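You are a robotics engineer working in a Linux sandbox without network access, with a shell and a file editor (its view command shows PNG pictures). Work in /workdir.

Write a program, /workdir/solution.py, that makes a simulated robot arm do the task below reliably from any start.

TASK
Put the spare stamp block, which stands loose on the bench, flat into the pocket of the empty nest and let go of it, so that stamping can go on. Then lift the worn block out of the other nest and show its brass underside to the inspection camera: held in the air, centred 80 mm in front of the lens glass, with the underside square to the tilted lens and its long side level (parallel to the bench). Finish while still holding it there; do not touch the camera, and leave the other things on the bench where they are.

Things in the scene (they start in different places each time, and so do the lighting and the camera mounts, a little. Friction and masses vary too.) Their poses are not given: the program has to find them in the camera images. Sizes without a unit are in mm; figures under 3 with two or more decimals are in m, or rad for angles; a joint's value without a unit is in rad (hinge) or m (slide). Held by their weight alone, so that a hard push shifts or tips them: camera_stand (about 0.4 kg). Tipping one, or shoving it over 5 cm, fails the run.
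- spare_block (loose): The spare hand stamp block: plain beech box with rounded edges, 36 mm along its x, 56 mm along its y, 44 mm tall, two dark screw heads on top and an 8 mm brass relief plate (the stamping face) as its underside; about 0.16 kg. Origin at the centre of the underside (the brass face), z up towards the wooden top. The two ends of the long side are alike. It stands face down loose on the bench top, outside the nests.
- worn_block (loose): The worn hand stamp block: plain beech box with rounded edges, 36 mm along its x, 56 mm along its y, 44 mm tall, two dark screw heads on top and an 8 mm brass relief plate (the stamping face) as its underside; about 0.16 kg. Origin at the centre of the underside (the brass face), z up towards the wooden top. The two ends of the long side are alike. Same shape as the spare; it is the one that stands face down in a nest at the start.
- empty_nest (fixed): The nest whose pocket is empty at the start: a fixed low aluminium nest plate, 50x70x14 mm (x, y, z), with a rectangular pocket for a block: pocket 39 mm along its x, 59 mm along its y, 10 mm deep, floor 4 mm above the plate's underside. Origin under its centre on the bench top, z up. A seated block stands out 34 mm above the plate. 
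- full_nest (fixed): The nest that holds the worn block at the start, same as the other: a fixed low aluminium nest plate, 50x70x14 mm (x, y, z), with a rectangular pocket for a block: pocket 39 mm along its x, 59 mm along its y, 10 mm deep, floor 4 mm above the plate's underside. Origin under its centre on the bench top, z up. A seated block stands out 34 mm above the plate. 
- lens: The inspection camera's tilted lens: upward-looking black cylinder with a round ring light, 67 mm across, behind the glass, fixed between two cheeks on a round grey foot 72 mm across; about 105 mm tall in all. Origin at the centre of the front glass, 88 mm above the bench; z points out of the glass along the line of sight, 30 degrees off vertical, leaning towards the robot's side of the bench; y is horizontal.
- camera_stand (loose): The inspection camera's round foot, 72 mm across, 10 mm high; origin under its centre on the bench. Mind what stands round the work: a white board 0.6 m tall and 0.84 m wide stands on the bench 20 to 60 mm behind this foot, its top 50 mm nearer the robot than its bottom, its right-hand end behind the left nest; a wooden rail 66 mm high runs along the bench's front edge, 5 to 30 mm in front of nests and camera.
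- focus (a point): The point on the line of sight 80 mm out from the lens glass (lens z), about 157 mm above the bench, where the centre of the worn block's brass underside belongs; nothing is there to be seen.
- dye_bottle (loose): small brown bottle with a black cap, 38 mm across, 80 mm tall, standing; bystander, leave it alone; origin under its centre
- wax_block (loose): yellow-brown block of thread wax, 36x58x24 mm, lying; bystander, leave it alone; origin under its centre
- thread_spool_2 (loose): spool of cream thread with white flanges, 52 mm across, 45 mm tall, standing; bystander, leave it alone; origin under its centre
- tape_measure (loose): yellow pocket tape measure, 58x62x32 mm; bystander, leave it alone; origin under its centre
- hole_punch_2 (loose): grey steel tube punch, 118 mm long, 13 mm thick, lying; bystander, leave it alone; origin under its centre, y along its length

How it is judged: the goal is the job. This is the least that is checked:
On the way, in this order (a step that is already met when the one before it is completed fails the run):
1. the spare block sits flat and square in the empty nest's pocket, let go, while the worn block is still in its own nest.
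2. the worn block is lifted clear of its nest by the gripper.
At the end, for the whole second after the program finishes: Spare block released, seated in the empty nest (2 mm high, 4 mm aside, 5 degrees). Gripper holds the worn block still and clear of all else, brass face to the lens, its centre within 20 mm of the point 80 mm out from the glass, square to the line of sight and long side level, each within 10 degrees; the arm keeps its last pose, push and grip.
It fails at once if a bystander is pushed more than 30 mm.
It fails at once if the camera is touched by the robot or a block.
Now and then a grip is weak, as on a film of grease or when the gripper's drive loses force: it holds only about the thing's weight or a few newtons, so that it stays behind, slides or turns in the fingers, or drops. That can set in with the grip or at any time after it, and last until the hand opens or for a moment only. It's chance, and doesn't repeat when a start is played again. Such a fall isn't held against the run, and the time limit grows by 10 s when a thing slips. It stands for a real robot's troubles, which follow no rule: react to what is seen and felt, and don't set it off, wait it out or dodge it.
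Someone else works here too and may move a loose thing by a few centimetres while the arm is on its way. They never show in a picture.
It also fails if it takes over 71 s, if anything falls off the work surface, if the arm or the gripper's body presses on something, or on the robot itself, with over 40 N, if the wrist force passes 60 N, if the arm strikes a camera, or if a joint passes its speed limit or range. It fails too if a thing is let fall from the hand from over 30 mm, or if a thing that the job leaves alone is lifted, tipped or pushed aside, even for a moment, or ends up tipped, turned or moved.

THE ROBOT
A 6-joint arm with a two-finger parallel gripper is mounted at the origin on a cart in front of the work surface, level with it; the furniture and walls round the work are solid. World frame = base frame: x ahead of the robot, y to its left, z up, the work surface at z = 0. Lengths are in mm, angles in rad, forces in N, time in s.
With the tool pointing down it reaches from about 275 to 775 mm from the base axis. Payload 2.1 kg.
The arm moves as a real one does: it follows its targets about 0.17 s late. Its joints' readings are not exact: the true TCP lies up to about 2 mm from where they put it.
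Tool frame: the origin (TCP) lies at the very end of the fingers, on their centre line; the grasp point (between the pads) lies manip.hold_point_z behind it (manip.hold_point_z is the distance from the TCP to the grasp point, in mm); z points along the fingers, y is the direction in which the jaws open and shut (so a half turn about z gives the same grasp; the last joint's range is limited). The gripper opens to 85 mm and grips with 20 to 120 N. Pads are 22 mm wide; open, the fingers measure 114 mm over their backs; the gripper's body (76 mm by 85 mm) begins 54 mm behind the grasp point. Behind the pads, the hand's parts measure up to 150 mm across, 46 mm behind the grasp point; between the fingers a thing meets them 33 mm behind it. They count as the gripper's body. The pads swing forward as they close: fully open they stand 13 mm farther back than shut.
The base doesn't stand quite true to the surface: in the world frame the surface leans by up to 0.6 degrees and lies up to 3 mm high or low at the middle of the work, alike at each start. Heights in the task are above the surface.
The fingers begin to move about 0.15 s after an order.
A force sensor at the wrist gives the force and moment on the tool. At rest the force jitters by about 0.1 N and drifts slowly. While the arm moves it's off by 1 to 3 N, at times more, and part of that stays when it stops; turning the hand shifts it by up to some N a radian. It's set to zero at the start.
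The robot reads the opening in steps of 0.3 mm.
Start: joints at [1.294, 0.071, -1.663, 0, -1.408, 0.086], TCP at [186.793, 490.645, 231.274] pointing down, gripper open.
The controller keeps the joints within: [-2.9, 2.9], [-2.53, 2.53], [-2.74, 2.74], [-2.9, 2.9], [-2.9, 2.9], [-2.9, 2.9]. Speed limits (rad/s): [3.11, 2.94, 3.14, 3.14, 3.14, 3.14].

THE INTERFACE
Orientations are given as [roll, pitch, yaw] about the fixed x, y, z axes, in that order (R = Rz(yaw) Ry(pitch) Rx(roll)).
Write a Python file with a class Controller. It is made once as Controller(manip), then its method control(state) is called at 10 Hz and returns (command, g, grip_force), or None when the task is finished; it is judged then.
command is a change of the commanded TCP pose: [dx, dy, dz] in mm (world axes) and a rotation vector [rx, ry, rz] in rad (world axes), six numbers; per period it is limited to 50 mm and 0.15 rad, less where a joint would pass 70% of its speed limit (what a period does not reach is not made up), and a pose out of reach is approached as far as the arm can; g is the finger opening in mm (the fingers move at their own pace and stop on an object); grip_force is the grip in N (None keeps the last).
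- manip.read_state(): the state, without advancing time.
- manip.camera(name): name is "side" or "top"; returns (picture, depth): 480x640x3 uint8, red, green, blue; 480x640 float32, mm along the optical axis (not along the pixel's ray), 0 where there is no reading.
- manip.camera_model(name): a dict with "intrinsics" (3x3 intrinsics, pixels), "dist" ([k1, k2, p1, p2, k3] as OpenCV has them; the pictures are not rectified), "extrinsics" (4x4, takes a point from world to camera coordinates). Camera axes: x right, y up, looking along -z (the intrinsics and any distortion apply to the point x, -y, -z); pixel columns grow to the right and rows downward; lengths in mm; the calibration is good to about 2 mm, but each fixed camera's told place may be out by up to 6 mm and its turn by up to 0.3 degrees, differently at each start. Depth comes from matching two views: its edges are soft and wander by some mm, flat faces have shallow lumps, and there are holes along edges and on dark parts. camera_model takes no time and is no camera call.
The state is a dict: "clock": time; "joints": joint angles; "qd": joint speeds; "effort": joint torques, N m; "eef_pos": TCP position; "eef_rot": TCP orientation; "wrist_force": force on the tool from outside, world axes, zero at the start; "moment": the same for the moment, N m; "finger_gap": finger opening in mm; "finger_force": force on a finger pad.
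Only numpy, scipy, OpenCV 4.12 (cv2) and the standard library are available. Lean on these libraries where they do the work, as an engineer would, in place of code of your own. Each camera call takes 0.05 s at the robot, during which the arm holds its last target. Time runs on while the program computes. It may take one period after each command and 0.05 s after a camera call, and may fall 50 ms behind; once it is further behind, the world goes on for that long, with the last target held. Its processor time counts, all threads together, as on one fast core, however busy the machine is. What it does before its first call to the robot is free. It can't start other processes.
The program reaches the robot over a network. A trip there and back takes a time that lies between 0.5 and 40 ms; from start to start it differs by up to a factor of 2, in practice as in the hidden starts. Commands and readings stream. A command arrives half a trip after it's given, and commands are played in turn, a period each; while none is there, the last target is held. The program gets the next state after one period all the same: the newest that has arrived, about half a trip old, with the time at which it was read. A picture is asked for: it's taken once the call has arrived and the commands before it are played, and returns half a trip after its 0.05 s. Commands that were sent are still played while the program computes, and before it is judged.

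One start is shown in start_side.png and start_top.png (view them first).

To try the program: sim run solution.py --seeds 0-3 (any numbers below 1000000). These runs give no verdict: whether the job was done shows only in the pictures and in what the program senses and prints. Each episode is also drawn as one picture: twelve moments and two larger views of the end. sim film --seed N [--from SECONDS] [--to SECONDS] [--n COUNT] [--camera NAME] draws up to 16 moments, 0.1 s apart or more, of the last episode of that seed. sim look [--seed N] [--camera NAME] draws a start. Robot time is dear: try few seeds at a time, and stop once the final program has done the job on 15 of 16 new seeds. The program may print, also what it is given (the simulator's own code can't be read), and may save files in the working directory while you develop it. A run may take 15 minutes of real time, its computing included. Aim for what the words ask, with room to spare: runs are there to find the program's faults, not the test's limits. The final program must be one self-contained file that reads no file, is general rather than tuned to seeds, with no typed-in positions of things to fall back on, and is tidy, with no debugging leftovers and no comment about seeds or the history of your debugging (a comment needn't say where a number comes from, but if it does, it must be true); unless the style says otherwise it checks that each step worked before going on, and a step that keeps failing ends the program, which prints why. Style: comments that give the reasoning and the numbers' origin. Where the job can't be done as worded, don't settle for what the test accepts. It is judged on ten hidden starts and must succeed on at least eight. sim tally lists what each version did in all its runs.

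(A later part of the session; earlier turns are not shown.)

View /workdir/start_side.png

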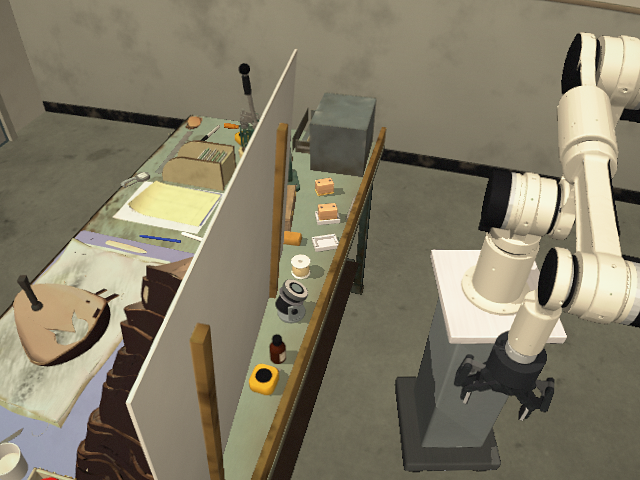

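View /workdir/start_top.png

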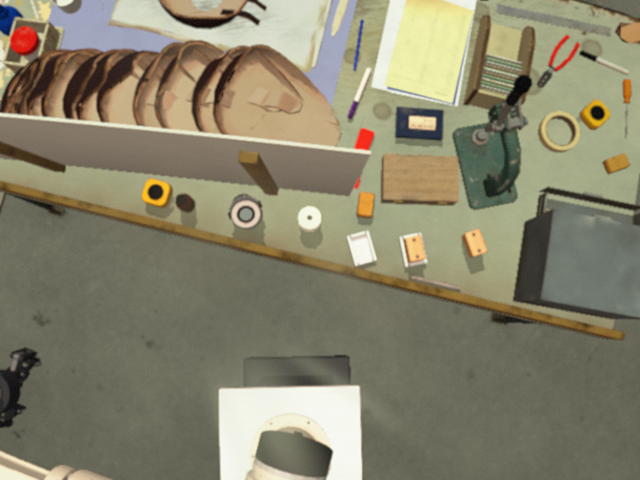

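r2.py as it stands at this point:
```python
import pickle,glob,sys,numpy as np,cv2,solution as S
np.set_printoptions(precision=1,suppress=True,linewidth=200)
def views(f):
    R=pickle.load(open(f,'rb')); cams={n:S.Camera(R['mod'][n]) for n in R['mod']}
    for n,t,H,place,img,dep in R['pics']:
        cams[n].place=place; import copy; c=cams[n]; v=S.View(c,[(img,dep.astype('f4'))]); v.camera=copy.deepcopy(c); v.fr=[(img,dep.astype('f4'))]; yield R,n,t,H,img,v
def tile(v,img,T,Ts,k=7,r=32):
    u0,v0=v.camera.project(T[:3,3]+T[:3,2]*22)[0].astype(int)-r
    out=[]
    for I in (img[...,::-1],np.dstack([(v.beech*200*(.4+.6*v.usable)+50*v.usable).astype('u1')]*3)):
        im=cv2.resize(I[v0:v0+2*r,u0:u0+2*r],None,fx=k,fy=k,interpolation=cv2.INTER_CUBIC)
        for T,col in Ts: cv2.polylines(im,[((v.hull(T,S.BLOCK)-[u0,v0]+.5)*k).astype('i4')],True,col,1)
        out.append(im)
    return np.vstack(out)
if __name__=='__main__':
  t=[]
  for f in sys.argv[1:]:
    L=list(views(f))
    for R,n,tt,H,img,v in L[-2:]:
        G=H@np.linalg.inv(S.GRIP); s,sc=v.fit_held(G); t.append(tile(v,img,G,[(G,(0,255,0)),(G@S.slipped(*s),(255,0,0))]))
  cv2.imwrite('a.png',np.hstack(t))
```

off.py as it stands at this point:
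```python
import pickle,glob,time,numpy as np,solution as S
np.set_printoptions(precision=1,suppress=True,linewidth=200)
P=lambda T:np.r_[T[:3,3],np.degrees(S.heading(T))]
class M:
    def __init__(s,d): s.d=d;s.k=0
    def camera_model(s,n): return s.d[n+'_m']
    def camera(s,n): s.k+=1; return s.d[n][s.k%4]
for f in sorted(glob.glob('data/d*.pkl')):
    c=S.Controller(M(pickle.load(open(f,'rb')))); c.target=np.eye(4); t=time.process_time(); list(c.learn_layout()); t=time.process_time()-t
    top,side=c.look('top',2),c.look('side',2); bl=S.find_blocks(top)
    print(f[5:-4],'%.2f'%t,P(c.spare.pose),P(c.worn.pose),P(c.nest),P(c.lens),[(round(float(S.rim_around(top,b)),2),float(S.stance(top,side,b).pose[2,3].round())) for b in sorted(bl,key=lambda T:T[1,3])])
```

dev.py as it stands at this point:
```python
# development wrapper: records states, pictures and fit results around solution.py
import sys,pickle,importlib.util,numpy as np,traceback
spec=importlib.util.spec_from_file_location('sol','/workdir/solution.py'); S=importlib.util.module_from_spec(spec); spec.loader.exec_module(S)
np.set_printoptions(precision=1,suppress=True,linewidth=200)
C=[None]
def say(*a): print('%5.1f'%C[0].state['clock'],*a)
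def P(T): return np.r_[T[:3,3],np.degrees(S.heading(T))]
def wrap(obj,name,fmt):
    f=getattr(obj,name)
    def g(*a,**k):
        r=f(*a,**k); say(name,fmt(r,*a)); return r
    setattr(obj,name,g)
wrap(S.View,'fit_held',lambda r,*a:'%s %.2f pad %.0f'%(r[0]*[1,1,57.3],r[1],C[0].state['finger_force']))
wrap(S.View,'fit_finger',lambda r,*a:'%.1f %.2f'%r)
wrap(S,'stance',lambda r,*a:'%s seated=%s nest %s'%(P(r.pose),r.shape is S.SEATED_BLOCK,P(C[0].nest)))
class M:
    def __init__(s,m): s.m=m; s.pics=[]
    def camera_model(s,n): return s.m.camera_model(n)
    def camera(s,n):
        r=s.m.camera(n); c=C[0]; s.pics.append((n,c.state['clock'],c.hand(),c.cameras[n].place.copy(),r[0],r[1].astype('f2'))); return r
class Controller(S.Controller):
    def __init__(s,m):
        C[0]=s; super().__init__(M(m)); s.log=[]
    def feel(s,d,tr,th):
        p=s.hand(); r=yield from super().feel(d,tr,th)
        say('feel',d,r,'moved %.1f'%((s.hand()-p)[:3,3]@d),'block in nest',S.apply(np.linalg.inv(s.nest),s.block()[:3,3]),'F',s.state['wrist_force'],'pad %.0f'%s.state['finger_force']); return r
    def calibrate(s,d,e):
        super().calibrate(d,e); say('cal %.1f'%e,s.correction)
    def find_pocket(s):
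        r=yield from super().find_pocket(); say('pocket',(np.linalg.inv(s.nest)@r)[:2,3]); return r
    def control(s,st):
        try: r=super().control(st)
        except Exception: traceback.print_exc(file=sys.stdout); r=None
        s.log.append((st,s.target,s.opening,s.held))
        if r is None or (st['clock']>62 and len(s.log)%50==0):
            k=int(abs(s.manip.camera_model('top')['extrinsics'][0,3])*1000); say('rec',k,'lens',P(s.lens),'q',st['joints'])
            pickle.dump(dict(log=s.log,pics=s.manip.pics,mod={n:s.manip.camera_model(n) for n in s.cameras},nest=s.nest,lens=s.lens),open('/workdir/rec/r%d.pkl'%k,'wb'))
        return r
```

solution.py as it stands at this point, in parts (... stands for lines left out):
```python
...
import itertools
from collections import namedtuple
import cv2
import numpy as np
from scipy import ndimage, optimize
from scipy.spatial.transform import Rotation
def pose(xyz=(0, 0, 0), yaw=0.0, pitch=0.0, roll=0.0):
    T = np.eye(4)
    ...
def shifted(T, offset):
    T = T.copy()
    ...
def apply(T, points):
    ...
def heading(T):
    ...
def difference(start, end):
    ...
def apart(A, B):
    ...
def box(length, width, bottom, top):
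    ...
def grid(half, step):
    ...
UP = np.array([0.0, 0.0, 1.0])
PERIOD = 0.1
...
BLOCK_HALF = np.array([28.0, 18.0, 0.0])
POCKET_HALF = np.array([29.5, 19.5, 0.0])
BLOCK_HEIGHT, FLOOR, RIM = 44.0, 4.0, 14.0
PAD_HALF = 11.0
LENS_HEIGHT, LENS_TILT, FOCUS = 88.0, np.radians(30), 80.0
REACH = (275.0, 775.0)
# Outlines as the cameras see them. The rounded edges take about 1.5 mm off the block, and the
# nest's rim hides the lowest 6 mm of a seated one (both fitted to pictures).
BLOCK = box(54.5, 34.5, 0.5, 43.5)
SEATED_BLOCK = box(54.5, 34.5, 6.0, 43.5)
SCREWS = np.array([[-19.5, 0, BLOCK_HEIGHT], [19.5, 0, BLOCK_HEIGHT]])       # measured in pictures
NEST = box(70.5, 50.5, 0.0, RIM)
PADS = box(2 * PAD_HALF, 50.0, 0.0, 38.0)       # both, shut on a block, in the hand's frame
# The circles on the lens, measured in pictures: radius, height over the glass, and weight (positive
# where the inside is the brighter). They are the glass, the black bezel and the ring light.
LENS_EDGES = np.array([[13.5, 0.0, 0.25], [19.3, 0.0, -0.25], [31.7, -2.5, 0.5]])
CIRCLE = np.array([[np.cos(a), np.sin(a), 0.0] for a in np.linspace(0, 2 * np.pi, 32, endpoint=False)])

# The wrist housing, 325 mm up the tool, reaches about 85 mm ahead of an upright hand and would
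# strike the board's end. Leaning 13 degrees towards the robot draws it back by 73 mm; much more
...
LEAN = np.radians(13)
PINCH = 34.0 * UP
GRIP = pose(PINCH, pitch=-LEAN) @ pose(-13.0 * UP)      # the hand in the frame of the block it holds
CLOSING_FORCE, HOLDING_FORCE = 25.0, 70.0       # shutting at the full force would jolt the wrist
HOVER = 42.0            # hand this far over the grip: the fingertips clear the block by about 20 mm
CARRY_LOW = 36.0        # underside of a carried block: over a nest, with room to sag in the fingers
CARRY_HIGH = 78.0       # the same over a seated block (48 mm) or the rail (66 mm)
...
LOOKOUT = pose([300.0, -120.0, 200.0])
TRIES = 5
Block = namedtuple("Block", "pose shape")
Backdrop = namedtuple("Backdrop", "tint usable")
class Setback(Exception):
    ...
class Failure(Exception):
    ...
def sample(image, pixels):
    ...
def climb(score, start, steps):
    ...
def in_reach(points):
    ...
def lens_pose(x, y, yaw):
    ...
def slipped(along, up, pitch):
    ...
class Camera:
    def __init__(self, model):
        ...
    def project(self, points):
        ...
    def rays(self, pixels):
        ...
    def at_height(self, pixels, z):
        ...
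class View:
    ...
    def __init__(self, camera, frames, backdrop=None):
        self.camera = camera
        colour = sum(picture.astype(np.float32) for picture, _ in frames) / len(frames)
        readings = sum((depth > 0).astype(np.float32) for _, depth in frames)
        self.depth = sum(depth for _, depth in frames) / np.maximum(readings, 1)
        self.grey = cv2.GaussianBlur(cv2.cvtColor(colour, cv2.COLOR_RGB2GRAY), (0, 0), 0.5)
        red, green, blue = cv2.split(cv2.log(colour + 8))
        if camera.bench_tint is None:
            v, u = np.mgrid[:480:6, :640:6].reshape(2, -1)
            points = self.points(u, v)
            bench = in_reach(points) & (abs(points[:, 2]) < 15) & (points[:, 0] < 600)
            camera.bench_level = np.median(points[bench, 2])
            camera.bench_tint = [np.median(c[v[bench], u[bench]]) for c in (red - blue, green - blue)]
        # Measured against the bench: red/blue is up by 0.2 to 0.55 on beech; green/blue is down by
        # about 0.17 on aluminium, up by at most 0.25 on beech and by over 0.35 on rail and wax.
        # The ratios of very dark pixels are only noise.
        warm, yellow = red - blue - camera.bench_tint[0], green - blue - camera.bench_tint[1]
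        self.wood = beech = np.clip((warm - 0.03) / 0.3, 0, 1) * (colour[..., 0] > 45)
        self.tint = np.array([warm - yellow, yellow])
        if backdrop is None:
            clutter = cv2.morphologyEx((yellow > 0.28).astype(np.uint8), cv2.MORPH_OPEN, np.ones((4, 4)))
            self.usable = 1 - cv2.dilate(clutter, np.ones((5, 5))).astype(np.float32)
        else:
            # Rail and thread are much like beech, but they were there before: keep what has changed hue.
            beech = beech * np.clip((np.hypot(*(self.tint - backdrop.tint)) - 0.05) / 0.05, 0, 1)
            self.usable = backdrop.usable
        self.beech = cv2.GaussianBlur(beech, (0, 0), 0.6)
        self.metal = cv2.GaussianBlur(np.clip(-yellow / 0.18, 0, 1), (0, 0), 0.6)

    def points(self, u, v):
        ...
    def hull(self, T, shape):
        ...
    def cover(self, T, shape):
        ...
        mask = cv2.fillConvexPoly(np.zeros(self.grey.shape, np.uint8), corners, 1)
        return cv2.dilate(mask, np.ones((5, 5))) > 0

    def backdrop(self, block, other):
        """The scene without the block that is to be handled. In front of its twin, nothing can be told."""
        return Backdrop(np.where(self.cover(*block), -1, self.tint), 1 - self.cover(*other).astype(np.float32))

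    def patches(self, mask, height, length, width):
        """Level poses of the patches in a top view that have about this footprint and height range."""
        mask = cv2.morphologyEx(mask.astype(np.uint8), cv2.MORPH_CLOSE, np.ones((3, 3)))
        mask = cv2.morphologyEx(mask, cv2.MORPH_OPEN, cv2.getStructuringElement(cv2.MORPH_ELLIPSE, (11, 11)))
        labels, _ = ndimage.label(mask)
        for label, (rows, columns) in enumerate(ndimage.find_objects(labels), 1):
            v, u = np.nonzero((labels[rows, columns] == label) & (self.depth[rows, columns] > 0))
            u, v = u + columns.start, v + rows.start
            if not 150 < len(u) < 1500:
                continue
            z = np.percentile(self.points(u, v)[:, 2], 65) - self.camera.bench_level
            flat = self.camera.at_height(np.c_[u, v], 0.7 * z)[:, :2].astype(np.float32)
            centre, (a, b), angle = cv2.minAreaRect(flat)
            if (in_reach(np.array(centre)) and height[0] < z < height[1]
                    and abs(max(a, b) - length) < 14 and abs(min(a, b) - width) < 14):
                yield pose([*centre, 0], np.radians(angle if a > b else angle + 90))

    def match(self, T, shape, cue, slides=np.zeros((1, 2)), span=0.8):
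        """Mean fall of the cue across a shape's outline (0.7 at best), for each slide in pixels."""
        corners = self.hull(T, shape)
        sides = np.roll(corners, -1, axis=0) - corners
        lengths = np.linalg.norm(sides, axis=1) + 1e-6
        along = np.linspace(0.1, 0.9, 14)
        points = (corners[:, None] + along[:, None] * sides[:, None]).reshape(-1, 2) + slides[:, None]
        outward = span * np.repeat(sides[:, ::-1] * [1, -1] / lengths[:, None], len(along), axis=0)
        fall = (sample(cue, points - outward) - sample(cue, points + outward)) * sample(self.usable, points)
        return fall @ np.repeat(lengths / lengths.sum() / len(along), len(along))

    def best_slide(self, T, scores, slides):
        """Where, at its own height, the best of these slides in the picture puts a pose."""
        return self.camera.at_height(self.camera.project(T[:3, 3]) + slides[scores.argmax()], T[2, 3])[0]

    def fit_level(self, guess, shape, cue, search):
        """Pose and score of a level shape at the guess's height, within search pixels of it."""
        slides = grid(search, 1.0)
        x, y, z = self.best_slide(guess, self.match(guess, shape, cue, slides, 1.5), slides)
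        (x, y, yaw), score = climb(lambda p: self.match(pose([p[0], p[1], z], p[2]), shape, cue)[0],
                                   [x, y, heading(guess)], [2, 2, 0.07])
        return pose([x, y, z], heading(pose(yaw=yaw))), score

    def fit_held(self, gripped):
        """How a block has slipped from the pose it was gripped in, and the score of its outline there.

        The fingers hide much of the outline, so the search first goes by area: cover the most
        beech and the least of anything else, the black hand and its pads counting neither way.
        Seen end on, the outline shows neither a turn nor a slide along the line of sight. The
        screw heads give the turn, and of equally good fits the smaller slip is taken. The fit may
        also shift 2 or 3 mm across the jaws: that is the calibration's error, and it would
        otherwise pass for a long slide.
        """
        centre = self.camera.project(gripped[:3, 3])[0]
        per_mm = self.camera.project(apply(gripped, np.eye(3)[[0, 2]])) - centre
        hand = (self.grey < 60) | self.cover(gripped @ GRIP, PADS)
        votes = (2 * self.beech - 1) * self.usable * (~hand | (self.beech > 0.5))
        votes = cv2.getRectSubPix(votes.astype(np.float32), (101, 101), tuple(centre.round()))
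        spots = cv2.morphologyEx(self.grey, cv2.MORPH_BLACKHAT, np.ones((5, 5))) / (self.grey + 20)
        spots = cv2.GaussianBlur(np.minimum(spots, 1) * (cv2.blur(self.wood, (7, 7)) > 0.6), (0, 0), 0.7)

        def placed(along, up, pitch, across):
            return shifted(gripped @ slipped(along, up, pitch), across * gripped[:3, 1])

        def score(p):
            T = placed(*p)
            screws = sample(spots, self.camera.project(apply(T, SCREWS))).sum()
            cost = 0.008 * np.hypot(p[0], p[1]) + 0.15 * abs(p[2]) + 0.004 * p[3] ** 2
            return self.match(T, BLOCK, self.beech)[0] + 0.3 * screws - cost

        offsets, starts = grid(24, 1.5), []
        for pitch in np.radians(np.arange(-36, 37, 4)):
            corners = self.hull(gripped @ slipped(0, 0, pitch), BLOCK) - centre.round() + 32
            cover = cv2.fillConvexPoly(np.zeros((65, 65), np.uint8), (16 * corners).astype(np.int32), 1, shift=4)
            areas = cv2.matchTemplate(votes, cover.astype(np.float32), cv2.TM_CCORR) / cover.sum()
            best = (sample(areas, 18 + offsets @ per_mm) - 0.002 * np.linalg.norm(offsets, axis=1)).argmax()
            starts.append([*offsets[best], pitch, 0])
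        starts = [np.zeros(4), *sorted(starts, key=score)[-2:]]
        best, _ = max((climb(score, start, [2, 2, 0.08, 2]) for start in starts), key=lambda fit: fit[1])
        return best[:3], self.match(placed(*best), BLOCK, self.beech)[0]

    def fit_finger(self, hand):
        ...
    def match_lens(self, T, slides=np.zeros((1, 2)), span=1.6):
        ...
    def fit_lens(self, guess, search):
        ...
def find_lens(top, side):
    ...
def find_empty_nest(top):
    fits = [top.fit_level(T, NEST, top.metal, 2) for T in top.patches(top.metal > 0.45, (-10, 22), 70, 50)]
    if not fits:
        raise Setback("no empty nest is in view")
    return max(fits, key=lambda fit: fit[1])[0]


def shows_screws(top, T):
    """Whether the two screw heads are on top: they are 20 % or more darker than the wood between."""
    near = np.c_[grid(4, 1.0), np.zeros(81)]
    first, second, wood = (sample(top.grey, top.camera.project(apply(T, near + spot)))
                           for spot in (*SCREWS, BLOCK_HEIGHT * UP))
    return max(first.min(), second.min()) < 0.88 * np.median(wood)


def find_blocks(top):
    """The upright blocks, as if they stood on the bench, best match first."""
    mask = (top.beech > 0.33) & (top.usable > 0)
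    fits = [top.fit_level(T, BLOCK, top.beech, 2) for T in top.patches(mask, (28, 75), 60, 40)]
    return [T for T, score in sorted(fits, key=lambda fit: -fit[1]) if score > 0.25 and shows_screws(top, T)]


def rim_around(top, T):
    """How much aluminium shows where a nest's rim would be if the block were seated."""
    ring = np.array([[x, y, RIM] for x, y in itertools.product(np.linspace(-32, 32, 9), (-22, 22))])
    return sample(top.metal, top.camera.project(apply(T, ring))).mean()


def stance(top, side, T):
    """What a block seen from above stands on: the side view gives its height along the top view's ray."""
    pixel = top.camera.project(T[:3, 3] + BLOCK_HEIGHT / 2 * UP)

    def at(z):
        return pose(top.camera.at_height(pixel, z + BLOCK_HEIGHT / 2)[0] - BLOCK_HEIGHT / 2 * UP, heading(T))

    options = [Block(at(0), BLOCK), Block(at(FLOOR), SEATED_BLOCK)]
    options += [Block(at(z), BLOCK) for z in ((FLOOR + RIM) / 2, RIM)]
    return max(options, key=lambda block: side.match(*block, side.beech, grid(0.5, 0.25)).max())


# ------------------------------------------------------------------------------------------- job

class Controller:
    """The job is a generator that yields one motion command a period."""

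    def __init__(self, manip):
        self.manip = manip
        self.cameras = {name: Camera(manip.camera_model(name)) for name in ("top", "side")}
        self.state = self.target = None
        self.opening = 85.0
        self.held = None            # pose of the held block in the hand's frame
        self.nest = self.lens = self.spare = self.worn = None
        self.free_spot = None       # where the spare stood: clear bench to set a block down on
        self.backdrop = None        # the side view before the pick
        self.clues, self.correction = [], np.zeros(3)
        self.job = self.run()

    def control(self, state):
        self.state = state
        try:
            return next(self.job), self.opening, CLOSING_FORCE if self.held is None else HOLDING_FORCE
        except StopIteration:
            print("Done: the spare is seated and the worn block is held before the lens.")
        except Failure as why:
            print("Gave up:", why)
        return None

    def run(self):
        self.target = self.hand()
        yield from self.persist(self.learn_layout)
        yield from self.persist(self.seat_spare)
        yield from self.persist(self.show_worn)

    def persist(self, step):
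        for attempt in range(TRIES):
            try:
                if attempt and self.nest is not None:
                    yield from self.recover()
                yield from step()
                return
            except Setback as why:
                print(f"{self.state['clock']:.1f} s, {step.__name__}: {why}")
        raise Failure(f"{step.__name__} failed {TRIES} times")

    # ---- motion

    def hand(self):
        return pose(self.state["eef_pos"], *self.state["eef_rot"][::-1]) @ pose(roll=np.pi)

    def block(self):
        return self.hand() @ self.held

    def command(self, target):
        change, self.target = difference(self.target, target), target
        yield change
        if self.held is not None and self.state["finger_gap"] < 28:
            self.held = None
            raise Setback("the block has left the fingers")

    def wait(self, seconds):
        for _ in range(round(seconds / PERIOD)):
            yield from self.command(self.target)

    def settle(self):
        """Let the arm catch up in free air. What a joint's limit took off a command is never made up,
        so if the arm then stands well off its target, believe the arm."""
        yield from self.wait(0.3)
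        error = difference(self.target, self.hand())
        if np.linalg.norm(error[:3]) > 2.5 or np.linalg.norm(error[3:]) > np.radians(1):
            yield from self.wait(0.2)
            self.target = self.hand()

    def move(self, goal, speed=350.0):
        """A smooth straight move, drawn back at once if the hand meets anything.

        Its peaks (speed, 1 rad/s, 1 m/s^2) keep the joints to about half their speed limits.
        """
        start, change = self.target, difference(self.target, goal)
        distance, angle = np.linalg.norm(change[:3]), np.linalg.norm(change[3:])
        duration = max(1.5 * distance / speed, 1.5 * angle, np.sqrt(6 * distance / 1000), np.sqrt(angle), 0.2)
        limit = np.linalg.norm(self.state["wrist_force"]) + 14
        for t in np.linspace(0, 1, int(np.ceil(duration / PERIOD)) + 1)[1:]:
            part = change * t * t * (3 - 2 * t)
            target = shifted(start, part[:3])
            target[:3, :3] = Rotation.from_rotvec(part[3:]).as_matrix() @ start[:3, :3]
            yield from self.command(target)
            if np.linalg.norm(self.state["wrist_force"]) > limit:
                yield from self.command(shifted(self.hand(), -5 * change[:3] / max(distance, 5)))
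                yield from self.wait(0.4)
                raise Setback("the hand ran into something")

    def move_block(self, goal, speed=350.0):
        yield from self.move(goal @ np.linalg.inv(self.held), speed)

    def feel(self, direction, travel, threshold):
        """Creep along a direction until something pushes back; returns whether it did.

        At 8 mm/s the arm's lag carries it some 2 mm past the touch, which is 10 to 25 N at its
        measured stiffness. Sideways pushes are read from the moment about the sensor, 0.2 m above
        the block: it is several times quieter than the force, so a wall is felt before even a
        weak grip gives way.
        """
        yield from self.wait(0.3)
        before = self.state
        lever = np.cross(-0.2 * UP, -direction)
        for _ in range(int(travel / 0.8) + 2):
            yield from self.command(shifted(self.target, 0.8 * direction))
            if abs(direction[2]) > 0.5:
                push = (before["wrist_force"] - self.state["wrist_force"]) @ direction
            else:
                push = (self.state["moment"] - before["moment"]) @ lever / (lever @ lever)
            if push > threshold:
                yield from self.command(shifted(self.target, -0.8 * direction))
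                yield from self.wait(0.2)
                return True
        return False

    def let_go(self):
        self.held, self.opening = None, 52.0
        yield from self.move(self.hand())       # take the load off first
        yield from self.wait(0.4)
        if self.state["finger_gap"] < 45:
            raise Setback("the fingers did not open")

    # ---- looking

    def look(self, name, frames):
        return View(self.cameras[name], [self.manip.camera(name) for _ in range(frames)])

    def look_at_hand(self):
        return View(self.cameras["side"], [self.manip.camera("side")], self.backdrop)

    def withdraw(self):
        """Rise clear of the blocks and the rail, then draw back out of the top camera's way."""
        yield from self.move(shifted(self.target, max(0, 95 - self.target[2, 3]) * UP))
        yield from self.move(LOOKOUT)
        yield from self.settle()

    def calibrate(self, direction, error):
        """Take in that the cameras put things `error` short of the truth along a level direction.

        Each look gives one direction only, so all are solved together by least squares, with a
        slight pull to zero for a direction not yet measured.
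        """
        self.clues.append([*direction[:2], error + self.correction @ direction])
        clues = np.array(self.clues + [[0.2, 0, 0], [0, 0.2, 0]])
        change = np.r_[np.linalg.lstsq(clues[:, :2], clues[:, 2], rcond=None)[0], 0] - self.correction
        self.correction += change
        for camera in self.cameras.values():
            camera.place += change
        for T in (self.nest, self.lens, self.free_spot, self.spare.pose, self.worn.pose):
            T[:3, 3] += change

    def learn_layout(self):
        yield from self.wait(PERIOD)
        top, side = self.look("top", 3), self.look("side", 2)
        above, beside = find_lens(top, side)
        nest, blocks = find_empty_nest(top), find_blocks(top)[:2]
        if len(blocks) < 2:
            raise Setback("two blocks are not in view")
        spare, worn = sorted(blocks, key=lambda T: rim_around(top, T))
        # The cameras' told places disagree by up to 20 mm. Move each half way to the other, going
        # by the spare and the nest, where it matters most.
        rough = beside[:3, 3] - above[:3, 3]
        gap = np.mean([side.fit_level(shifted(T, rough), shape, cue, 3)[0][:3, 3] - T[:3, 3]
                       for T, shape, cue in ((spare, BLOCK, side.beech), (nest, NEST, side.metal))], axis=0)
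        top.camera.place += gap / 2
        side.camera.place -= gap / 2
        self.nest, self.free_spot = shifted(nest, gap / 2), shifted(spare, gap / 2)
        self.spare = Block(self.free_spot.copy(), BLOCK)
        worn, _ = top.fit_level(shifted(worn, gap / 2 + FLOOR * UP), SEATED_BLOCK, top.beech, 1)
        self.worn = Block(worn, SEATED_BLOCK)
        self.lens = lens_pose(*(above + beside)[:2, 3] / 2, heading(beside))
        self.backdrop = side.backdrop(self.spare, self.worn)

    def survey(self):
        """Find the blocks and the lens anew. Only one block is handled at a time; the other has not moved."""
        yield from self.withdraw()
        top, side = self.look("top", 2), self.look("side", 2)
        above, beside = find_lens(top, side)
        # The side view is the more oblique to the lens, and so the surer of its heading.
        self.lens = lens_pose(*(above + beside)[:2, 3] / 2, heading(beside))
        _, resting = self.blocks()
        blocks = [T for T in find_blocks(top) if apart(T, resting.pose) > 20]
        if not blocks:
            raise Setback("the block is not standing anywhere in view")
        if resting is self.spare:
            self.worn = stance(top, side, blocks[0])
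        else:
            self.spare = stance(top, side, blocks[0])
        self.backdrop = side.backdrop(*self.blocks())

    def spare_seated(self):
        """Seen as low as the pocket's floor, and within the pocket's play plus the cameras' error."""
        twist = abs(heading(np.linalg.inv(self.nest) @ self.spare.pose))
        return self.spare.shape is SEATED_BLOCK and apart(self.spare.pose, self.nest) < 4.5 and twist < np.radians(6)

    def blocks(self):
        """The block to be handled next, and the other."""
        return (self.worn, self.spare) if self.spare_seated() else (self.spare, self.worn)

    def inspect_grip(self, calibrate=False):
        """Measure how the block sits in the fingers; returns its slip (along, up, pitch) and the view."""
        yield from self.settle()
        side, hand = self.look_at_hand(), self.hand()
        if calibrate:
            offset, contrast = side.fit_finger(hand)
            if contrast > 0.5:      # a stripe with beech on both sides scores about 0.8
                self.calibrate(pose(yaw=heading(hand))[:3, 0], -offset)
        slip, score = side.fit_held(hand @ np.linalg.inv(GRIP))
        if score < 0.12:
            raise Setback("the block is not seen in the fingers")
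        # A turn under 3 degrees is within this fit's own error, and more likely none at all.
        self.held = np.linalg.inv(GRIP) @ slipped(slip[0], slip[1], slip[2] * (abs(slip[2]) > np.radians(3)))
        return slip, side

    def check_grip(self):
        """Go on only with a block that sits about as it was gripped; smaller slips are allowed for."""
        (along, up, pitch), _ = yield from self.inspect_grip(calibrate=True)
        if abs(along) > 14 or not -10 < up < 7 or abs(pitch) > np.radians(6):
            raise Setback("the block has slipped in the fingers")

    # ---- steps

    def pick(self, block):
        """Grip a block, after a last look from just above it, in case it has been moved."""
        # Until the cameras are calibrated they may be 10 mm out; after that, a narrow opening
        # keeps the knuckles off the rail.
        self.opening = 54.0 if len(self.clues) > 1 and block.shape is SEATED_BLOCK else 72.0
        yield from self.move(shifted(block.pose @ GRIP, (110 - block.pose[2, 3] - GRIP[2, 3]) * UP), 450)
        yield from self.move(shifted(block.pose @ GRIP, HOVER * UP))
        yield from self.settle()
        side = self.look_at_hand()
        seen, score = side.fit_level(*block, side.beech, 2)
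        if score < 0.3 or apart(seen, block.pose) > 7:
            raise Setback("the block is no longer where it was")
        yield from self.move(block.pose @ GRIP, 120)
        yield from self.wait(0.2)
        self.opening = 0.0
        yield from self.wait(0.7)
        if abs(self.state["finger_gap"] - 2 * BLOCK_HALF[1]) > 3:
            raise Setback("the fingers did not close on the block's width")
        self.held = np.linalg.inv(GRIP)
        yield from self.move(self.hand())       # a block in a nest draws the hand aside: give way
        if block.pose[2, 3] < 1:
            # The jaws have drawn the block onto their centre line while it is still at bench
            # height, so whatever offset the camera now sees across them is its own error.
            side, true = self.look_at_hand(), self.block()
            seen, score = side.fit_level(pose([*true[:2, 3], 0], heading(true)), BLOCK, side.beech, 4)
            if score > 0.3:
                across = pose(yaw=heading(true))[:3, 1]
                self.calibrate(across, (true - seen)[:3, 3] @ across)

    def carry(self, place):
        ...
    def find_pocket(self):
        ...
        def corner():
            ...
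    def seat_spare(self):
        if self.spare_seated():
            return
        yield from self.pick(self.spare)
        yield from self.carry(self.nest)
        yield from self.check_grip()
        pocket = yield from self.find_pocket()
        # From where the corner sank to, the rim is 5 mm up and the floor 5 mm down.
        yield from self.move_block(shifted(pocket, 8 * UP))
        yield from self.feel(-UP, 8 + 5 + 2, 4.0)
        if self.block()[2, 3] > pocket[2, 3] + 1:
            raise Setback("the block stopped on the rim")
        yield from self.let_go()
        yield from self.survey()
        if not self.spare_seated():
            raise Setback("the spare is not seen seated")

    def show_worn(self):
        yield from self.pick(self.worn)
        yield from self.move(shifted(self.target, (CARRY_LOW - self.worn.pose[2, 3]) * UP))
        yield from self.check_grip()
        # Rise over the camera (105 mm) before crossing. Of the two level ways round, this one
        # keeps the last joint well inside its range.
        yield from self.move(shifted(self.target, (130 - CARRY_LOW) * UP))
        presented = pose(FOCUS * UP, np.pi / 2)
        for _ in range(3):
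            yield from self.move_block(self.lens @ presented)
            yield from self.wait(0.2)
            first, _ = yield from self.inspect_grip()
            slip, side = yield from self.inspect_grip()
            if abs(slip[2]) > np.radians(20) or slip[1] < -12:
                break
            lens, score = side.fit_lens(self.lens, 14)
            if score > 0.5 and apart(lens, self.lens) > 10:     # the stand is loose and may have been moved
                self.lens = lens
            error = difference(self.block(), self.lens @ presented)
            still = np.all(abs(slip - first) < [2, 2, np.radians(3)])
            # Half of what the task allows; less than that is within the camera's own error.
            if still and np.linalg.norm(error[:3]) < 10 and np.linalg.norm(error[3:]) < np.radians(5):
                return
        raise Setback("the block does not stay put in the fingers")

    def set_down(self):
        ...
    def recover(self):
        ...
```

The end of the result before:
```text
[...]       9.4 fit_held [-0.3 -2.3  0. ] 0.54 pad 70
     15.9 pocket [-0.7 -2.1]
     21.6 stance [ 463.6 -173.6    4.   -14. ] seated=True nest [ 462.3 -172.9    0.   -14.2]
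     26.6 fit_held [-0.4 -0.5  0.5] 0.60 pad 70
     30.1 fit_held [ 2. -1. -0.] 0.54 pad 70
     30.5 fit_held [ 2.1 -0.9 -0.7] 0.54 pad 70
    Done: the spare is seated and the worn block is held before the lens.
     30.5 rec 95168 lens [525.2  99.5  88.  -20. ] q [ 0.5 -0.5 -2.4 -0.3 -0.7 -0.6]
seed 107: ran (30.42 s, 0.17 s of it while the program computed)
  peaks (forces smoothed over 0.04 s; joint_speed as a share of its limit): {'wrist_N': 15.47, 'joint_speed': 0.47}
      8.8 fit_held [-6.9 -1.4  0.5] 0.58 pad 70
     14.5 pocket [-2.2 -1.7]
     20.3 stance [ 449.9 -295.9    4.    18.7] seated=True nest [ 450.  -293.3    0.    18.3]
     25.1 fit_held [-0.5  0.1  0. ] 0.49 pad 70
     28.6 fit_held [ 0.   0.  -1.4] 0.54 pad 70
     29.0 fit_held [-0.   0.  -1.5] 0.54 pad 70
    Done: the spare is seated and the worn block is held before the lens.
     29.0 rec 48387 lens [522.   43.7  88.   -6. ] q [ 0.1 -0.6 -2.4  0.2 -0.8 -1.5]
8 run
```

```bash
cd /workdir; for m in "A 0 6 7 0" "B 7 0 0 -7" "C 6 -6 -6 6"; do set -- $m; cat dev.py > dev$1.py; cat >> dev$1.py <<E
    once=[0,0]
    def check_grip(s):
        yield from super().check_grip()
        k=int(s.spare_seated())
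        if not s.once[k]:
            s.once[k]=1
            base=S.pose([*s.worn.pose[:2,3],0],S.heading(s.worn.pose)) if k else s.nest
            yield from s.move_block(base@S.pose([$4,$5,22] if k else [$2,$3,22])); yield from s.wait(.3)
            h=s.held; s.opening=54.; yield from s.wait(.6); s.held=None; s.opening=0.; 
            raise S.Setback('STAGED DROP')
E
done
(sim run devA.py --seeds 100; sim run devB.py --seeds 101; sim run devC.py --seeds 104) 2>&1 | grep -v -e ' cal ' -e 'True moved' -e printed -e fit_finger
```

```text
seed 100: ran (16.74 s)
  peaks (forces smoothed over 0.04 s; joint_speed as a share of its limit): {'wrist_N': 13.53, 'joint_speed': 0.49}
      8.3 fit_held [ 1.3 -0.6  0. ] 0.58 pad 70
    9.6 s, seat_spare: STAGED DROP
    12.4 s, seat_spare: the block is not standing anywhere in view
    13.3 s, seat_spare: the block is not standing anywhere in view
    14.3 s, seat_spare: the block is not standing anywhere in view
    15.2 s, seat_spare: the block is not standing anywhere in view
    Gave up: seat_spare failed 5 times
     15.2 rec 94560 lens [525.3 115.3  88.   21.9] q [-0.2 -0.6 -2.2  0.  -1.4 -0.2]
seed 100 drawn, picture: /workdir/pics/film_43_100.png
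1 run
seed 101: stopped at 57.56 s: the program stopped with an error, or used up its computing time (57.56 s)
  peaks (forces smoothed over 0.04 s; joint_speed as a share of its limit): {'wrist_N': 20.87, 'joint_speed': 0.48}
    Traceback (most recent call last):
      File "/workdir/devB.py", line 37, in control
        pickle.dump(dict(log=s.log,pics=s.manip.pics,mod={n:s.manip.camera_model(n) for n in s.cameras},nest=s.nest,lens=s.lens),open('/workdir/rec/r%d.pkl'%k,'wb'))
        ~~~~~~~~~~~^^^^^^^^^^^^^^^^^^^^^^^^^^^^^^^^^^^^^^^^^^^^^^^^^^^^^^^^^^^^^^^^^^^^^^^^^^^^^^^^^^^^^^^^^^^^^^^^^^^^^^^^^^^^^^^^^^^^^^^^^^^^^^^^^^^^^^^^^^^^^^^^^^
    OSError: [Errno 27] File too large
      9.2 fit_held [-4.3 -1.   0.4] 0.51 pad 70
    10.6 s, seat_spare: STAGED DROP
     13.3 stance [ 464.4 -166.7    9.    -3.6] seated=False nest [ 461.6 -166.5    0.    -6.4]
     18.4 fit_held [ -2.4  -0.3 -12.1] 0.51 pad 70
    18.4 s, seat_spare: the block has slipped in the fingers
     21.2 fit_held [ -1.4  -0.1 -11.9] 0.59 pad 70
     26.1 stance [ 439.5 -406.8    0.   -21.2] seated=False nest [ 461.6 -166.5    0.    -6.4]
     33.5 fit_held [-1.9 -1.  -0.1] 0.51 pad 70
     39.8 pocket [-1.2 -0.7]
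     45.5 stance [ 462.7 -166.3    4.    -6.3] seated=True nest [ 461.7 -166.4    0.    -6.4]
     50.3 fit_held [-0.9 -0.5 -0. ] 0.56 pad 70
    51.7 s, show_worn: STAGED DROP
    54.5 s, show_worn: the block is not standing anywhere in view
    55.4 s, show_worn: the block is not standing anywhere in view
    56.4 s, show_worn: the block is not standing anywhere in view
    57.3 s, show_worn: the block is not standing anywhere in view
    Gave up: show_worn failed 5 times
     57.3 rec 83021 lens [523.  108.3  88.    0.3] q [-0.2 -0.6 -2.2  0.  -1.4 -0.2]
seed 101 drawn, picture: /workdir/pics/film_44_101.png
1 run
seed 104: ran (69.28 s, 0.19 s of it while the program computed)
  peaks (forces smoothed over 0.04 s; joint_speed as a share of its limit): {'wrist_N': 15.02, 'joint_speed': 0.45}
      8.4 fit_held [ 4.5 -1.4  1.8] 0.58 pad 70
    9.8 s, seat_spare: STAGED DROP
     12.6 stance [ 445.  -278.5   14.   -22. ] seated=False nest [ 445.3 -276.2   -0.    -4.7]
    16.4 s, seat_spare: the fingers did not close on the block's width
     19.1 stance [ 445.5 -277.5   14.   -27.4] seated=False nest [ 445.3 -276.2   -0.    -4.7]
     24.7 fit_held [ -0.5  -0.9 -10.6] 0.59 pad 68
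    24.7 s, seat_spare: the block has slipped in the fingers
     26.5 fit_held [ -1.4  -1.  -11.4] 0.55 pad 68
     31.2 stance [ 484.3 -433.1    0.   -29.5] seated=False nest [ 445.3 -276.2   -0.    -4.7]
     37.7 fit_held [-0.2 -0.9  0.1] 0.57 pad 70
     43.8 pocket [ 0.  -0.6]
     49.5 stance [ 445.4 -276.5    4.    -3.8] seated=True nest [ 445.4 -276.2   -0.    -4.7]
     54.2 fit_held [ 0.6 -1.4 -0.3] 0.51 pad 70
    55.6 s, show_worn: STAGED DROP
     58.2 stance [ 459.3 -156.9    4.   -16.7] seated=True nest [ 445.4 -276.2   -0.    -4.7]
     62.1 rec 44299 lens [521.3 125.5  88.    2. ] q [-0.2  0.  -2.2 -0.  -0.7  0.1]
     63.0 fit_held [ 0.1 -1.1 -0.1] 0.52 pad 70
     67.2 rec 44299 lens [521.3 125.5  88.    2. ] q [ 0.3 -0.5 -2.4  0.1 -0.7 -1.4]
     67.5 fit_held [ 2.1 -1.7 -0.1] 0.52 pad 70
     67.8 fit_held [ 2.2 -1.5 -0.1] 0.51 pad 70
    Done: the spare is seated and the worn block is held before the lens.
     67.8 rec 44299 lens [521.3 125.5  88.    2. ] q [ 0.3 -0.5 -2.4  0.1 -0.7 -1.4]
seed 104 drawn, picture: /workdir/pics/film_45_104.png
1 run
```

```bash
cd /workdir; ls -la rec | head -30; cat > r4.py <<'E'
from r2 import *
t=[]
for f,tt in (('rec/r94560.pkl',12.4),('rec/r44299.pkl',12.6),('rec/r44299.pkl',19.1)):
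    L=[x for x in views(f) if abs(x[2]-tt)<.3]; R=L[0][0]
    top=[x for x in L if x[1]=='top'][0]; side=[x for x in L if x[1]=='side'][0]; v=top[5]
    mask=(v.beech>.33)&(v.usable>0)
    for T in v.patches(mask,(10,80),60,40):
        A,sc=v.fit_level(T,S.BLOCK,v.beech,2); print(f,A[:3,3],np.degrees(S.heading(A)),sc,S.shows_screws(v,A))
    t+=[tile(x[5],x[4],R['nest'],[(R['nest'],(0,255,0))],7,22) for x in(top,side)]
cv2.imwrite('a.png',np.hstack(t))
E
python3 r4.py
```

View /workdir/a.png

```text
total 582936
drwxr-xr-x 2 agent agent     4096 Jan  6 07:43 .
drwxr-xr-x 5 agent agent     4096 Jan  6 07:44 ..
-rw-r--r-- 1 agent agent 51817883 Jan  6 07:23 e48711.pkl
-rw-r--r-- 1 agent agent 32479894 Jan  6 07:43 r22221.pkl
-rw-r--r-- 1 agent agent 32481928 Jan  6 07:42 r24530.pkl
-rw-r--r-- 1 agent agent 63408137 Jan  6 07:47 r44299.pkl
-rw-r--r-- 1 agent agent 40209401 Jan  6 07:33 r44713.pkl
-rw-r--r-- 1 agent agent 24763418 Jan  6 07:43 r48387.pkl
-rw-r--r-- 1 agent agent 24794901 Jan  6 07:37 r53218.pkl
-rw-r--r-- 1 agent agent 24796939 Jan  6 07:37 r53372.pkl
-rw-r--r-- 1 agent agent 35559084 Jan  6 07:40 r53850.pkl
-rw-r--r-- 1 agent agent 23230590 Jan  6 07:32 r55982.pkl
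-rw-r--r-- 1 agent agent 32475830 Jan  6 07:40 r57373.pkl
-rw-r--r-- 1 agent agent 32481920 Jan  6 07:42 r63632.pkl
-rw-r--r-- 1 agent agent 24771558 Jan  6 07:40 r77769.pkl
-rw-r--r-- 1 agent agent 24767482 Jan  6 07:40 r80838.pkl
-rw-r--r-- 1 agent agent 67108864 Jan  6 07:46 r83021.pkl
-rw-r--r-- 1 agent agent 36962448 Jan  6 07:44 r94560.pkl
-rw-r--r-- 1 agent agent 24773580 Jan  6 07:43 r95168.pkl
rec/r94560.pkl [ 459.6 -161.1    0. ] -18.435925955494547 0.6505602598190308 True
rec/r44299.pkl [ 459.2 -157.9    0. ] -16.011028033897144 0.664952278137207 True
rec/r44299.pkl [ 446.4 -280.5    0. ] -22.084076319952718 0.4777318239212036 True
rec/r44299.pkl [ 459.1 -158.     0. ] -15.802978733464029 0.6656312346458435 True
rec/r44299.pkl [ 446.9 -279.4    0. ] -27.451470988187356 0.5868176817893982 True
```

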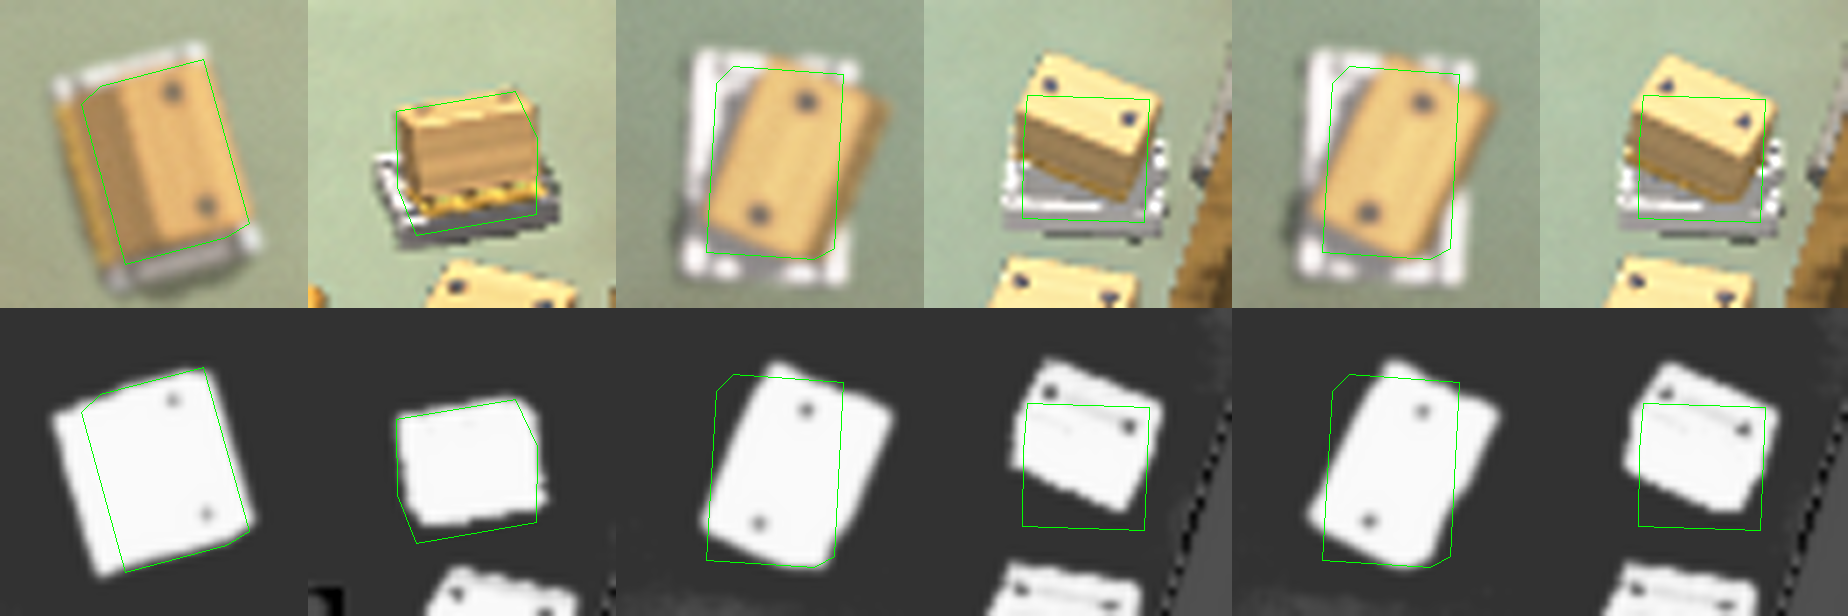

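```bash
cd /workdir; python3 - <<'E'
exec(open('ed.py').read())
between("    def fit_level","    def fit_held",'''    def match_block(self, T, shape):
        """A block's outline and, for what that leaves open, its two dark screw heads."""
        return self.match(T, shape, self.beech)[0] + 0.3 * sample(self.spots, self.camera.project(apply(T, SCREWS))).sum()

    def fit(self, guess, shape, cue, search):
        """Pose and score of a shape within search pixels of a guess, whose height and tilt are kept."""
        slides = grid(search, 1.0)
        offset = self.best_slide(guess, self.match(guess, shape, cue, slides, 1.5), slides) - guess[:3, 3]

        def placed(x, y, turn):
            return shifted(guess @ pose(yaw=turn), [x, y, 0])

        best, score = climb(lambda p: self.match(placed(*p), shape, cue)[0], [*offset[:2], 0], [2, 2, 0.07])
        return placed(*best), score

''')
rep(".fit_level(",".fit(")
rep("""        spots = cv2.morphologyEx(self.grey, cv2.MORPH_BLACKHAT, np.ones((5, 5))) / (self.grey + 20)
        spots = cv2.GaussianBlur(np.minimum(spots, 1) * (cv2.blur(self.wood, (7, 7)) > 0.6), (0, 0), 0.7)
""","")
rep("""            T = placed(*p)
            screws = sample(spots, self.camera.project(apply(T, SCREWS))).sum()
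""","")
rep("return self.match(T, BLOCK, self.beech)[0] + 0.3 * screws - cost","return self.match_block(placed(*p), BLOCK) - cost")
rep("        self.wood = beech = np.clip((warm - 0.03) / 0.3, 0, 1) * (colour[..., 0] > 45)\n","""        beech = np.clip((warm - 0.03) / 0.3, 0, 1) * (colour[..., 0] > 45)
        spots = cv2.morphologyEx(self.grey, cv2.MORPH_BLACKHAT, np.ones((5, 5))) / (self.grey + 20)
        self.spots = cv2.GaussianBlur(np.minimum(spots, 1) * (cv2.blur(beech, (7, 7)) > 0.6), (0, 0), 0.7)
""")
rep("beech = beech * np.clip(","beech *= np.clip(")
rep("def patches(self, mask, height, length, width):","def patches(self, mask, height, length, width):")
rep("have about this footprint and height range.","lie within these ranges of size.")
between("            if (in_reach(np.array(centre))","    def match(",'''            sizes = zip((z, max(a, b), min(a, b)), (height, length, width))
            if in_reach(np.array(centre)) and all(low < size < high for size, (low, high) in sizes):
                yield pose([*centre, 0], heading(pose(yaw=np.radians(angle if a > b else angle + 90))))

''')
rep("(-10, 22), 70, 50)","(-10, 22), (56, 84), (38, 64))")
rep("(28, 75), 60, 40)]","(28, 75), (46, 78), (26, 64))]")
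rep("score > 0.25 and shows","score > 0.15 and shows")
rep("near = np.c_[grid(4, 1.0), np.zeros(81)]","near = np.c_[grid(4, 1.0) * [1, 2], np.zeros(81)]")
between("def stance","# -------------------------------------------------------------------------------------------",'''def stance(top, side, level):
    """How a block seen from above stands: of the ways it can, the one that both cameras agree with best."""
    def agreement(block):
        return top.match_block(*block) + side.match(*block, side.beech, grid(0.5, 0.25)).max()

    options = []
    for z, pitch, roll, shape in STANCES:
        guess = shifted(level, (z + BLOCK_HEIGHT / 2) * UP) @ pose(pitch=pitch, roll=roll) @ pose(-BLOCK_HEIGHT / 2 * UP)
        options.append(Block(top.fit(guess, shape, top.beech, 2)[0], shape))
    return max(options, key=agreement)


''')
rep("# The circles on the lens","""# Height, pitch, roll and outline of a block: on the bench, seated, flat on a rim, or with one end or
# one side in the pocket and the other 10 mm higher on the rim.
STANCES = ([(0.0, 0, 0, BLOCK), (FLOOR, 0, 0, SEATED_BLOCK), (RIM, 0, 0, BLOCK)]
           + [(10.0, sign * np.radians(11), 0, BLOCK) for sign in (-1, 1)]
           + [(10.0, 0, sign * np.radians(18), BLOCK) for sign in (-1, 1)])
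# The circles on the lens""")
between("        self.opening = 54.0 if","        if block.pose[2, 3] < 1:",'''        self.opening = 54.0 if block.shape is SEATED_BLOCK else 72.0
        # A block that leans on a rim is met half way: the jaws do the rest, and the wrist stays off the board.
        level = pose(apply(block.pose, PINCH), heading(block.pose))
        roll = Rotation.from_matrix(level[:3, :3].T @ block.pose[:3, :3]).as_euler("xyz")[0]
        grip = level @ pose(roll=np.sin(roll) / 2) @ pose(-PINCH) @ GRIP
        yield from self.move(shifted(grip, (110 - grip[2, 3]) * UP), 450)
        yield from self.move(shifted(grip, HOVER * UP))
        yield from self.settle()
        side = self.look_at_hand()
        seen, score = side.fit(*block, side.beech, 2)
        if score < 0.25 or apart(seen, block.pose) > 7:
            raise Setback("the block is no longer where it was")
        yield from self.move(grip, 120)
        yield from self.wait(0.2)
        self.opening = 0.0
        yield from self.wait(0.7)
        if not 32 < self.state["finger_gap"] < 46:      # 36 mm, or more while it is still askew
            raise Setback("the fingers did not close on the block's width")
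        self.held = np.linalg.inv(GRIP)
        yield from self.move(self.hand())       # a block in a nest draws the hand aside: give way
''')
rep("""        roll = Rotation.from_matrix(level[:3, :3].T @ block.pose[:3, :3]).as_euler("xyz")[0]
        grip = level @ pose(roll=np.sin(roll) / 2)""","""        roll = -np.arcsin(block.pose[:3, 2] @ level[:3, 1])
        grip = level @ pose(roll=roll / 2)""")
between("    def check_grip","    # ---- steps",'''    def check_grip(self, most_turn):
        """Go on only with a block that sits about as it was gripped; smaller slips are allowed for.

        Beyond these limits the pads are at the block's end or top edge, or would touch a nest's rim.
        """
        (along, up, pitch), _ = yield from self.inspect_grip(calibrate=True)
        if abs(along) > 14 or not -10 < up < 7 or abs(pitch) > most_turn or self.state["finger_gap"] > 37:
            raise Setback("the block does not sit right in the fingers")

''')
rep("        yield from self.carry(self.nest)\n        yield from self.check_grip()","        yield from self.carry(self.nest)\n        yield from self.check_grip(np.radians(6))       # between board and rail there is no room to undo more")
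rep("self.check_grip()","self.check_grip(np.radians(15))")
save()
E
sed -i 's/def check_grip(s):/def check_grip(s,m):/; s/super().check_grip()/super().check_grip(m)/' devA.py devB.py devC.py
sed -i "s/s.pics.append((n,/s.pics[:]=s.pics[-34:]; s.pics.append((n,/; s/'%s seated=%s nest %s'%(P(r.pose),/'%s %s seated=%s nest %s'%(P(r.pose),r.pose[:2,2]*57,/" dev*.py
OMP_NUM_THREADS=1 python3 off.py | cut -c1-12,118-
cat > r5.py <<'E'
from r2 import *
for f in sorted(glob.glob('rec/r*.pkl')):
    try: L=list(views(f))
    except Exception: continue
    T=[i for i,x in enumerate(L) if x[1]=='side' and L[i-1][1]=='top' and x[2]>1]
    for i in T[:3]:
        top,side=L[i-1][5],L[i][5]; o=[]
        for B in S.find_blocks(top):
            b=S.stance(top,side,B); o.append((b.pose[:3,3],(b.pose[:2,2]*57).round(),b.shape is S.SEATED_BLOCK))
        print(f,'%.1f'%L[i][2],*sorted(o,key=lambda x:x[0][1]))
E
OMP_NUM_THREADS=1 python3 r5.py | sed 's/array//g'
```

```text
d00 0.11 [ 4   8.7] [(0.03, 0.0), (0.31, 4.0)]
d01 0.11 [ 4 -22.9] [(0.01, 0.0), (0.45, 4.0)]
d02 0.10 [ 4 -18.3] [(0.0, 0.0), (0.65, 4.0)]
d03 0.09 [ 4  -6.7] [(0.01, 0.0), (0.66, 4.0)]
d04 0.10 [ 4   7.5] [(0.02, -0.0), (0.93, 4.0)]
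d05 0.10 [ 4  -3.6] [(0.02, 0.0), (0.66, 4.0)]
d40585 0.12 8.  -14.6] [(0.02, 0.0), (0.7, 4.0)]
d41734 0.11 8.  -24.1] [(0.0, 0.0), (0.79, 4.0)]
d42769 0.11 8.    6.1] [(0.02, 0.0), (0.59, 4.0)]
d42855 0.11 8.    0.9] [(0.03, 0.0), (0.47, 4.0)]
d46169 0.11 8.  -14.1] [(0.01, 0.0), (0.78, 4.0)]
d48042 0.11 8.   -8.8] [(0.02, 0.0), (0.85, 4.0)]
d50125 0.10 8.  -18.9] [(0.02, 0.0), (0.82, 4.0)]
d57731 0.11 8.   19. ] [(0.01, 0.0), (0.7, 4.0)]
d62633 0.11 8.  -10.4] [(0.0, 0.0), (0.36, 4.0)]
d64536 0.11 8.   -5.3] [(0.01, 0.0), (0.65, 4.0)]
d67137 0.10 8.  -11.7] [(0.05, 0.0), (0.77, 4.0)]
d74100 0.09 8.   -4.8] [(0.0, 0.0), (0.21, 4.0)]
d77698 0.09 8.    9.4] [(0.01, 0.0), (0.67, 4.0)]
d80264 0.10 8.   -1.5] [(0.01, 0.0), (0.63, 4.0)]
d87258 0.11 8.   18.9] [(0.01, 0.0), (0.52, 4.0)]
d95851 0.10 8.  -21.3] [(0.01, 0.0), (0.72, 4.0)]
rec/r22221.pkl 7.0 (([ 474.3, -403.6,    0. ]), ([0., 0.]), False) (([ 459.2, -148.4,    4. ]), ([0., 0.]), True)
rec/r22221.pkl 25.2 (([ 446.9, -290.7,    4. ]), ([0., 0.]), True) (([ 457. , -149.6,    4. ]), ([0., 0.]), True)
rec/r24530.pkl 7.0 (([ 446.4, -401.5,    0. ]), ([0., 0.]), False) (([ 453.2, -166.4,    4. ]), ([0., 0.]), True)
rec/r24530.pkl 25.2 (([ 459.5, -284.1,    4. ]), ([0., 0.]), True) (([ 448.7, -160.3,    4. ]), ([0., 0.]), True)
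rec/r44299.pkl 12.6 (([ 442. , -287.8,   11.1]), ([ 7., 16.]), False) (([ 458.5, -157.7,    4. ]), ([0., 0.]), True)
rec/r44299.pkl 19.1 (([ 450.1, -280.4,   10.4]), ([-10.,   5.]), False) (([ 458.5, -157.7,    4. ]), ([0., 0.]), True)
rec/r44299.pkl 31.2 (([ 484.3, -433.1,    0. ]), ([0., 0.]), False) (([ 458.5, -157.7,    4. ]), ([0., 0.]), True)
rec/r44713.pkl 6.7 (([ 499.3, -420.9,    0. ]), ([0., 0.]), False) (([ 459.6, -158.5,    4. ]), ([0., 0.]), True)
rec/r44713.pkl 14.5 (([ 498.4, -421.5,    0. ]), ([0., 0.]), False) (([ 460.1, -159. ,    4. ]), ([0., 0.]), True)
rec/r44713.pkl 33.4 (([ 457.4, -275.2,    4. ]), ([0., 0.]), True) (([ 452.8, -165. ,    4. ]), ([0., 0.]), True)
rec/r48387.pkl 20.3 (([ 449.6, -295.7,    4. ]), ([0., 0.]), True) (([ 455.7, -162.7,    4. ]), ([0., 0.]), True)
rec/r53218.pkl 25.0 (([ 445.5, -292.5,    4. ]), ([0., 0.]), True) (([ 458.8, -158.6,    4. ]), ([0., 0.]), True)
rec/r53372.pkl 25.1 (([ 465.9, -283.9,    4. ]), ([0., 0.]), True) (([ 454.9, -154.3,    4. ]), ([0., 0.]), True)
rec/r53850.pkl 7.0 (([ 457.4, -396.2,   -0. ]), ([0., 0.]), False) (([ 433.3, -292.1,    4. ]), ([0., 0.]), True)
rec/r53850.pkl 26.1 (([ 432.6, -284.3,    4. ]), ([0., 0.]), True) (([ 448.7, -167.8,    4. ]), ([0., 0.]), True)
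rec/r55982.pkl 21.0 (([ 441.9, -284.3,    4. ]), ([0., 0.]), True) (([ 453.7, -150.6,    4. ]), ([0., 0.]), True)
rec/r57373.pkl 6.9 (([ 453.3, -403.6,    0. ]), ([0., 0.]), False) (([ 451. , -158.6,    4. ]), ([0., 0.]), True)
rec/r57373.pkl 24.9 (([ 470. , -286.4,    4. ]), ([0., 0.]), True) (([ 452.4, -149.7,    4. ]), ([0., 0.]), True)
rec/r63632.pkl 7.1 (([ 491.4, -434.5,    0. ]), ([0., 0.]), False) (([ 467.4, -285.1,    4. ]), ([0., 0.]), True)
rec/r63632.pkl 26.2 (([ 468.3, -293.8,    4. ]), ([0., 0.]), True) (([ 452.5, -170.6,    4. ]), ([0., 0.]), True)
rec/r77769.pkl 21.2 (([ 443. , -271.9,    4. ]), ([0., 0.]), True) (([ 456.8, -150.9,    4. ]), ([0., 0.]), True)
rec/r80838.pkl 20.4 (([ 473.6, -279.8,    4. ]), ([0., 0.]), True) (([ 454.4, -165.6,    4. ]), ([0., 0.]), True)
rec/r94560.pkl 12.4 (([ 468.5, -269.3,   11.1]), ([  5., -17.]), False) (([ 458.8, -160.6,    4. ]), ([0., 0.]), True)
rec/r94560.pkl 13.3 (([ 468.5, -269.4,   11.1]), ([  5., -17.]), False) (([ 458.8, -160.5,    4. ]), ([0., 0.]), True)
rec/r94560.pkl 14.3 (([ 468.5, -269.4,   11.1]), ([  5., -17.]), False) (([ 458.9, -160.5,    4. ]), ([0., 0.]), True)
rec/r95168.pkl 21.6 (([ 473. , -291.2,    4. ]), ([0., 0.]), True) (([ 463.4, -173.4,    4. ]), ([0., 0.]), True)
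```

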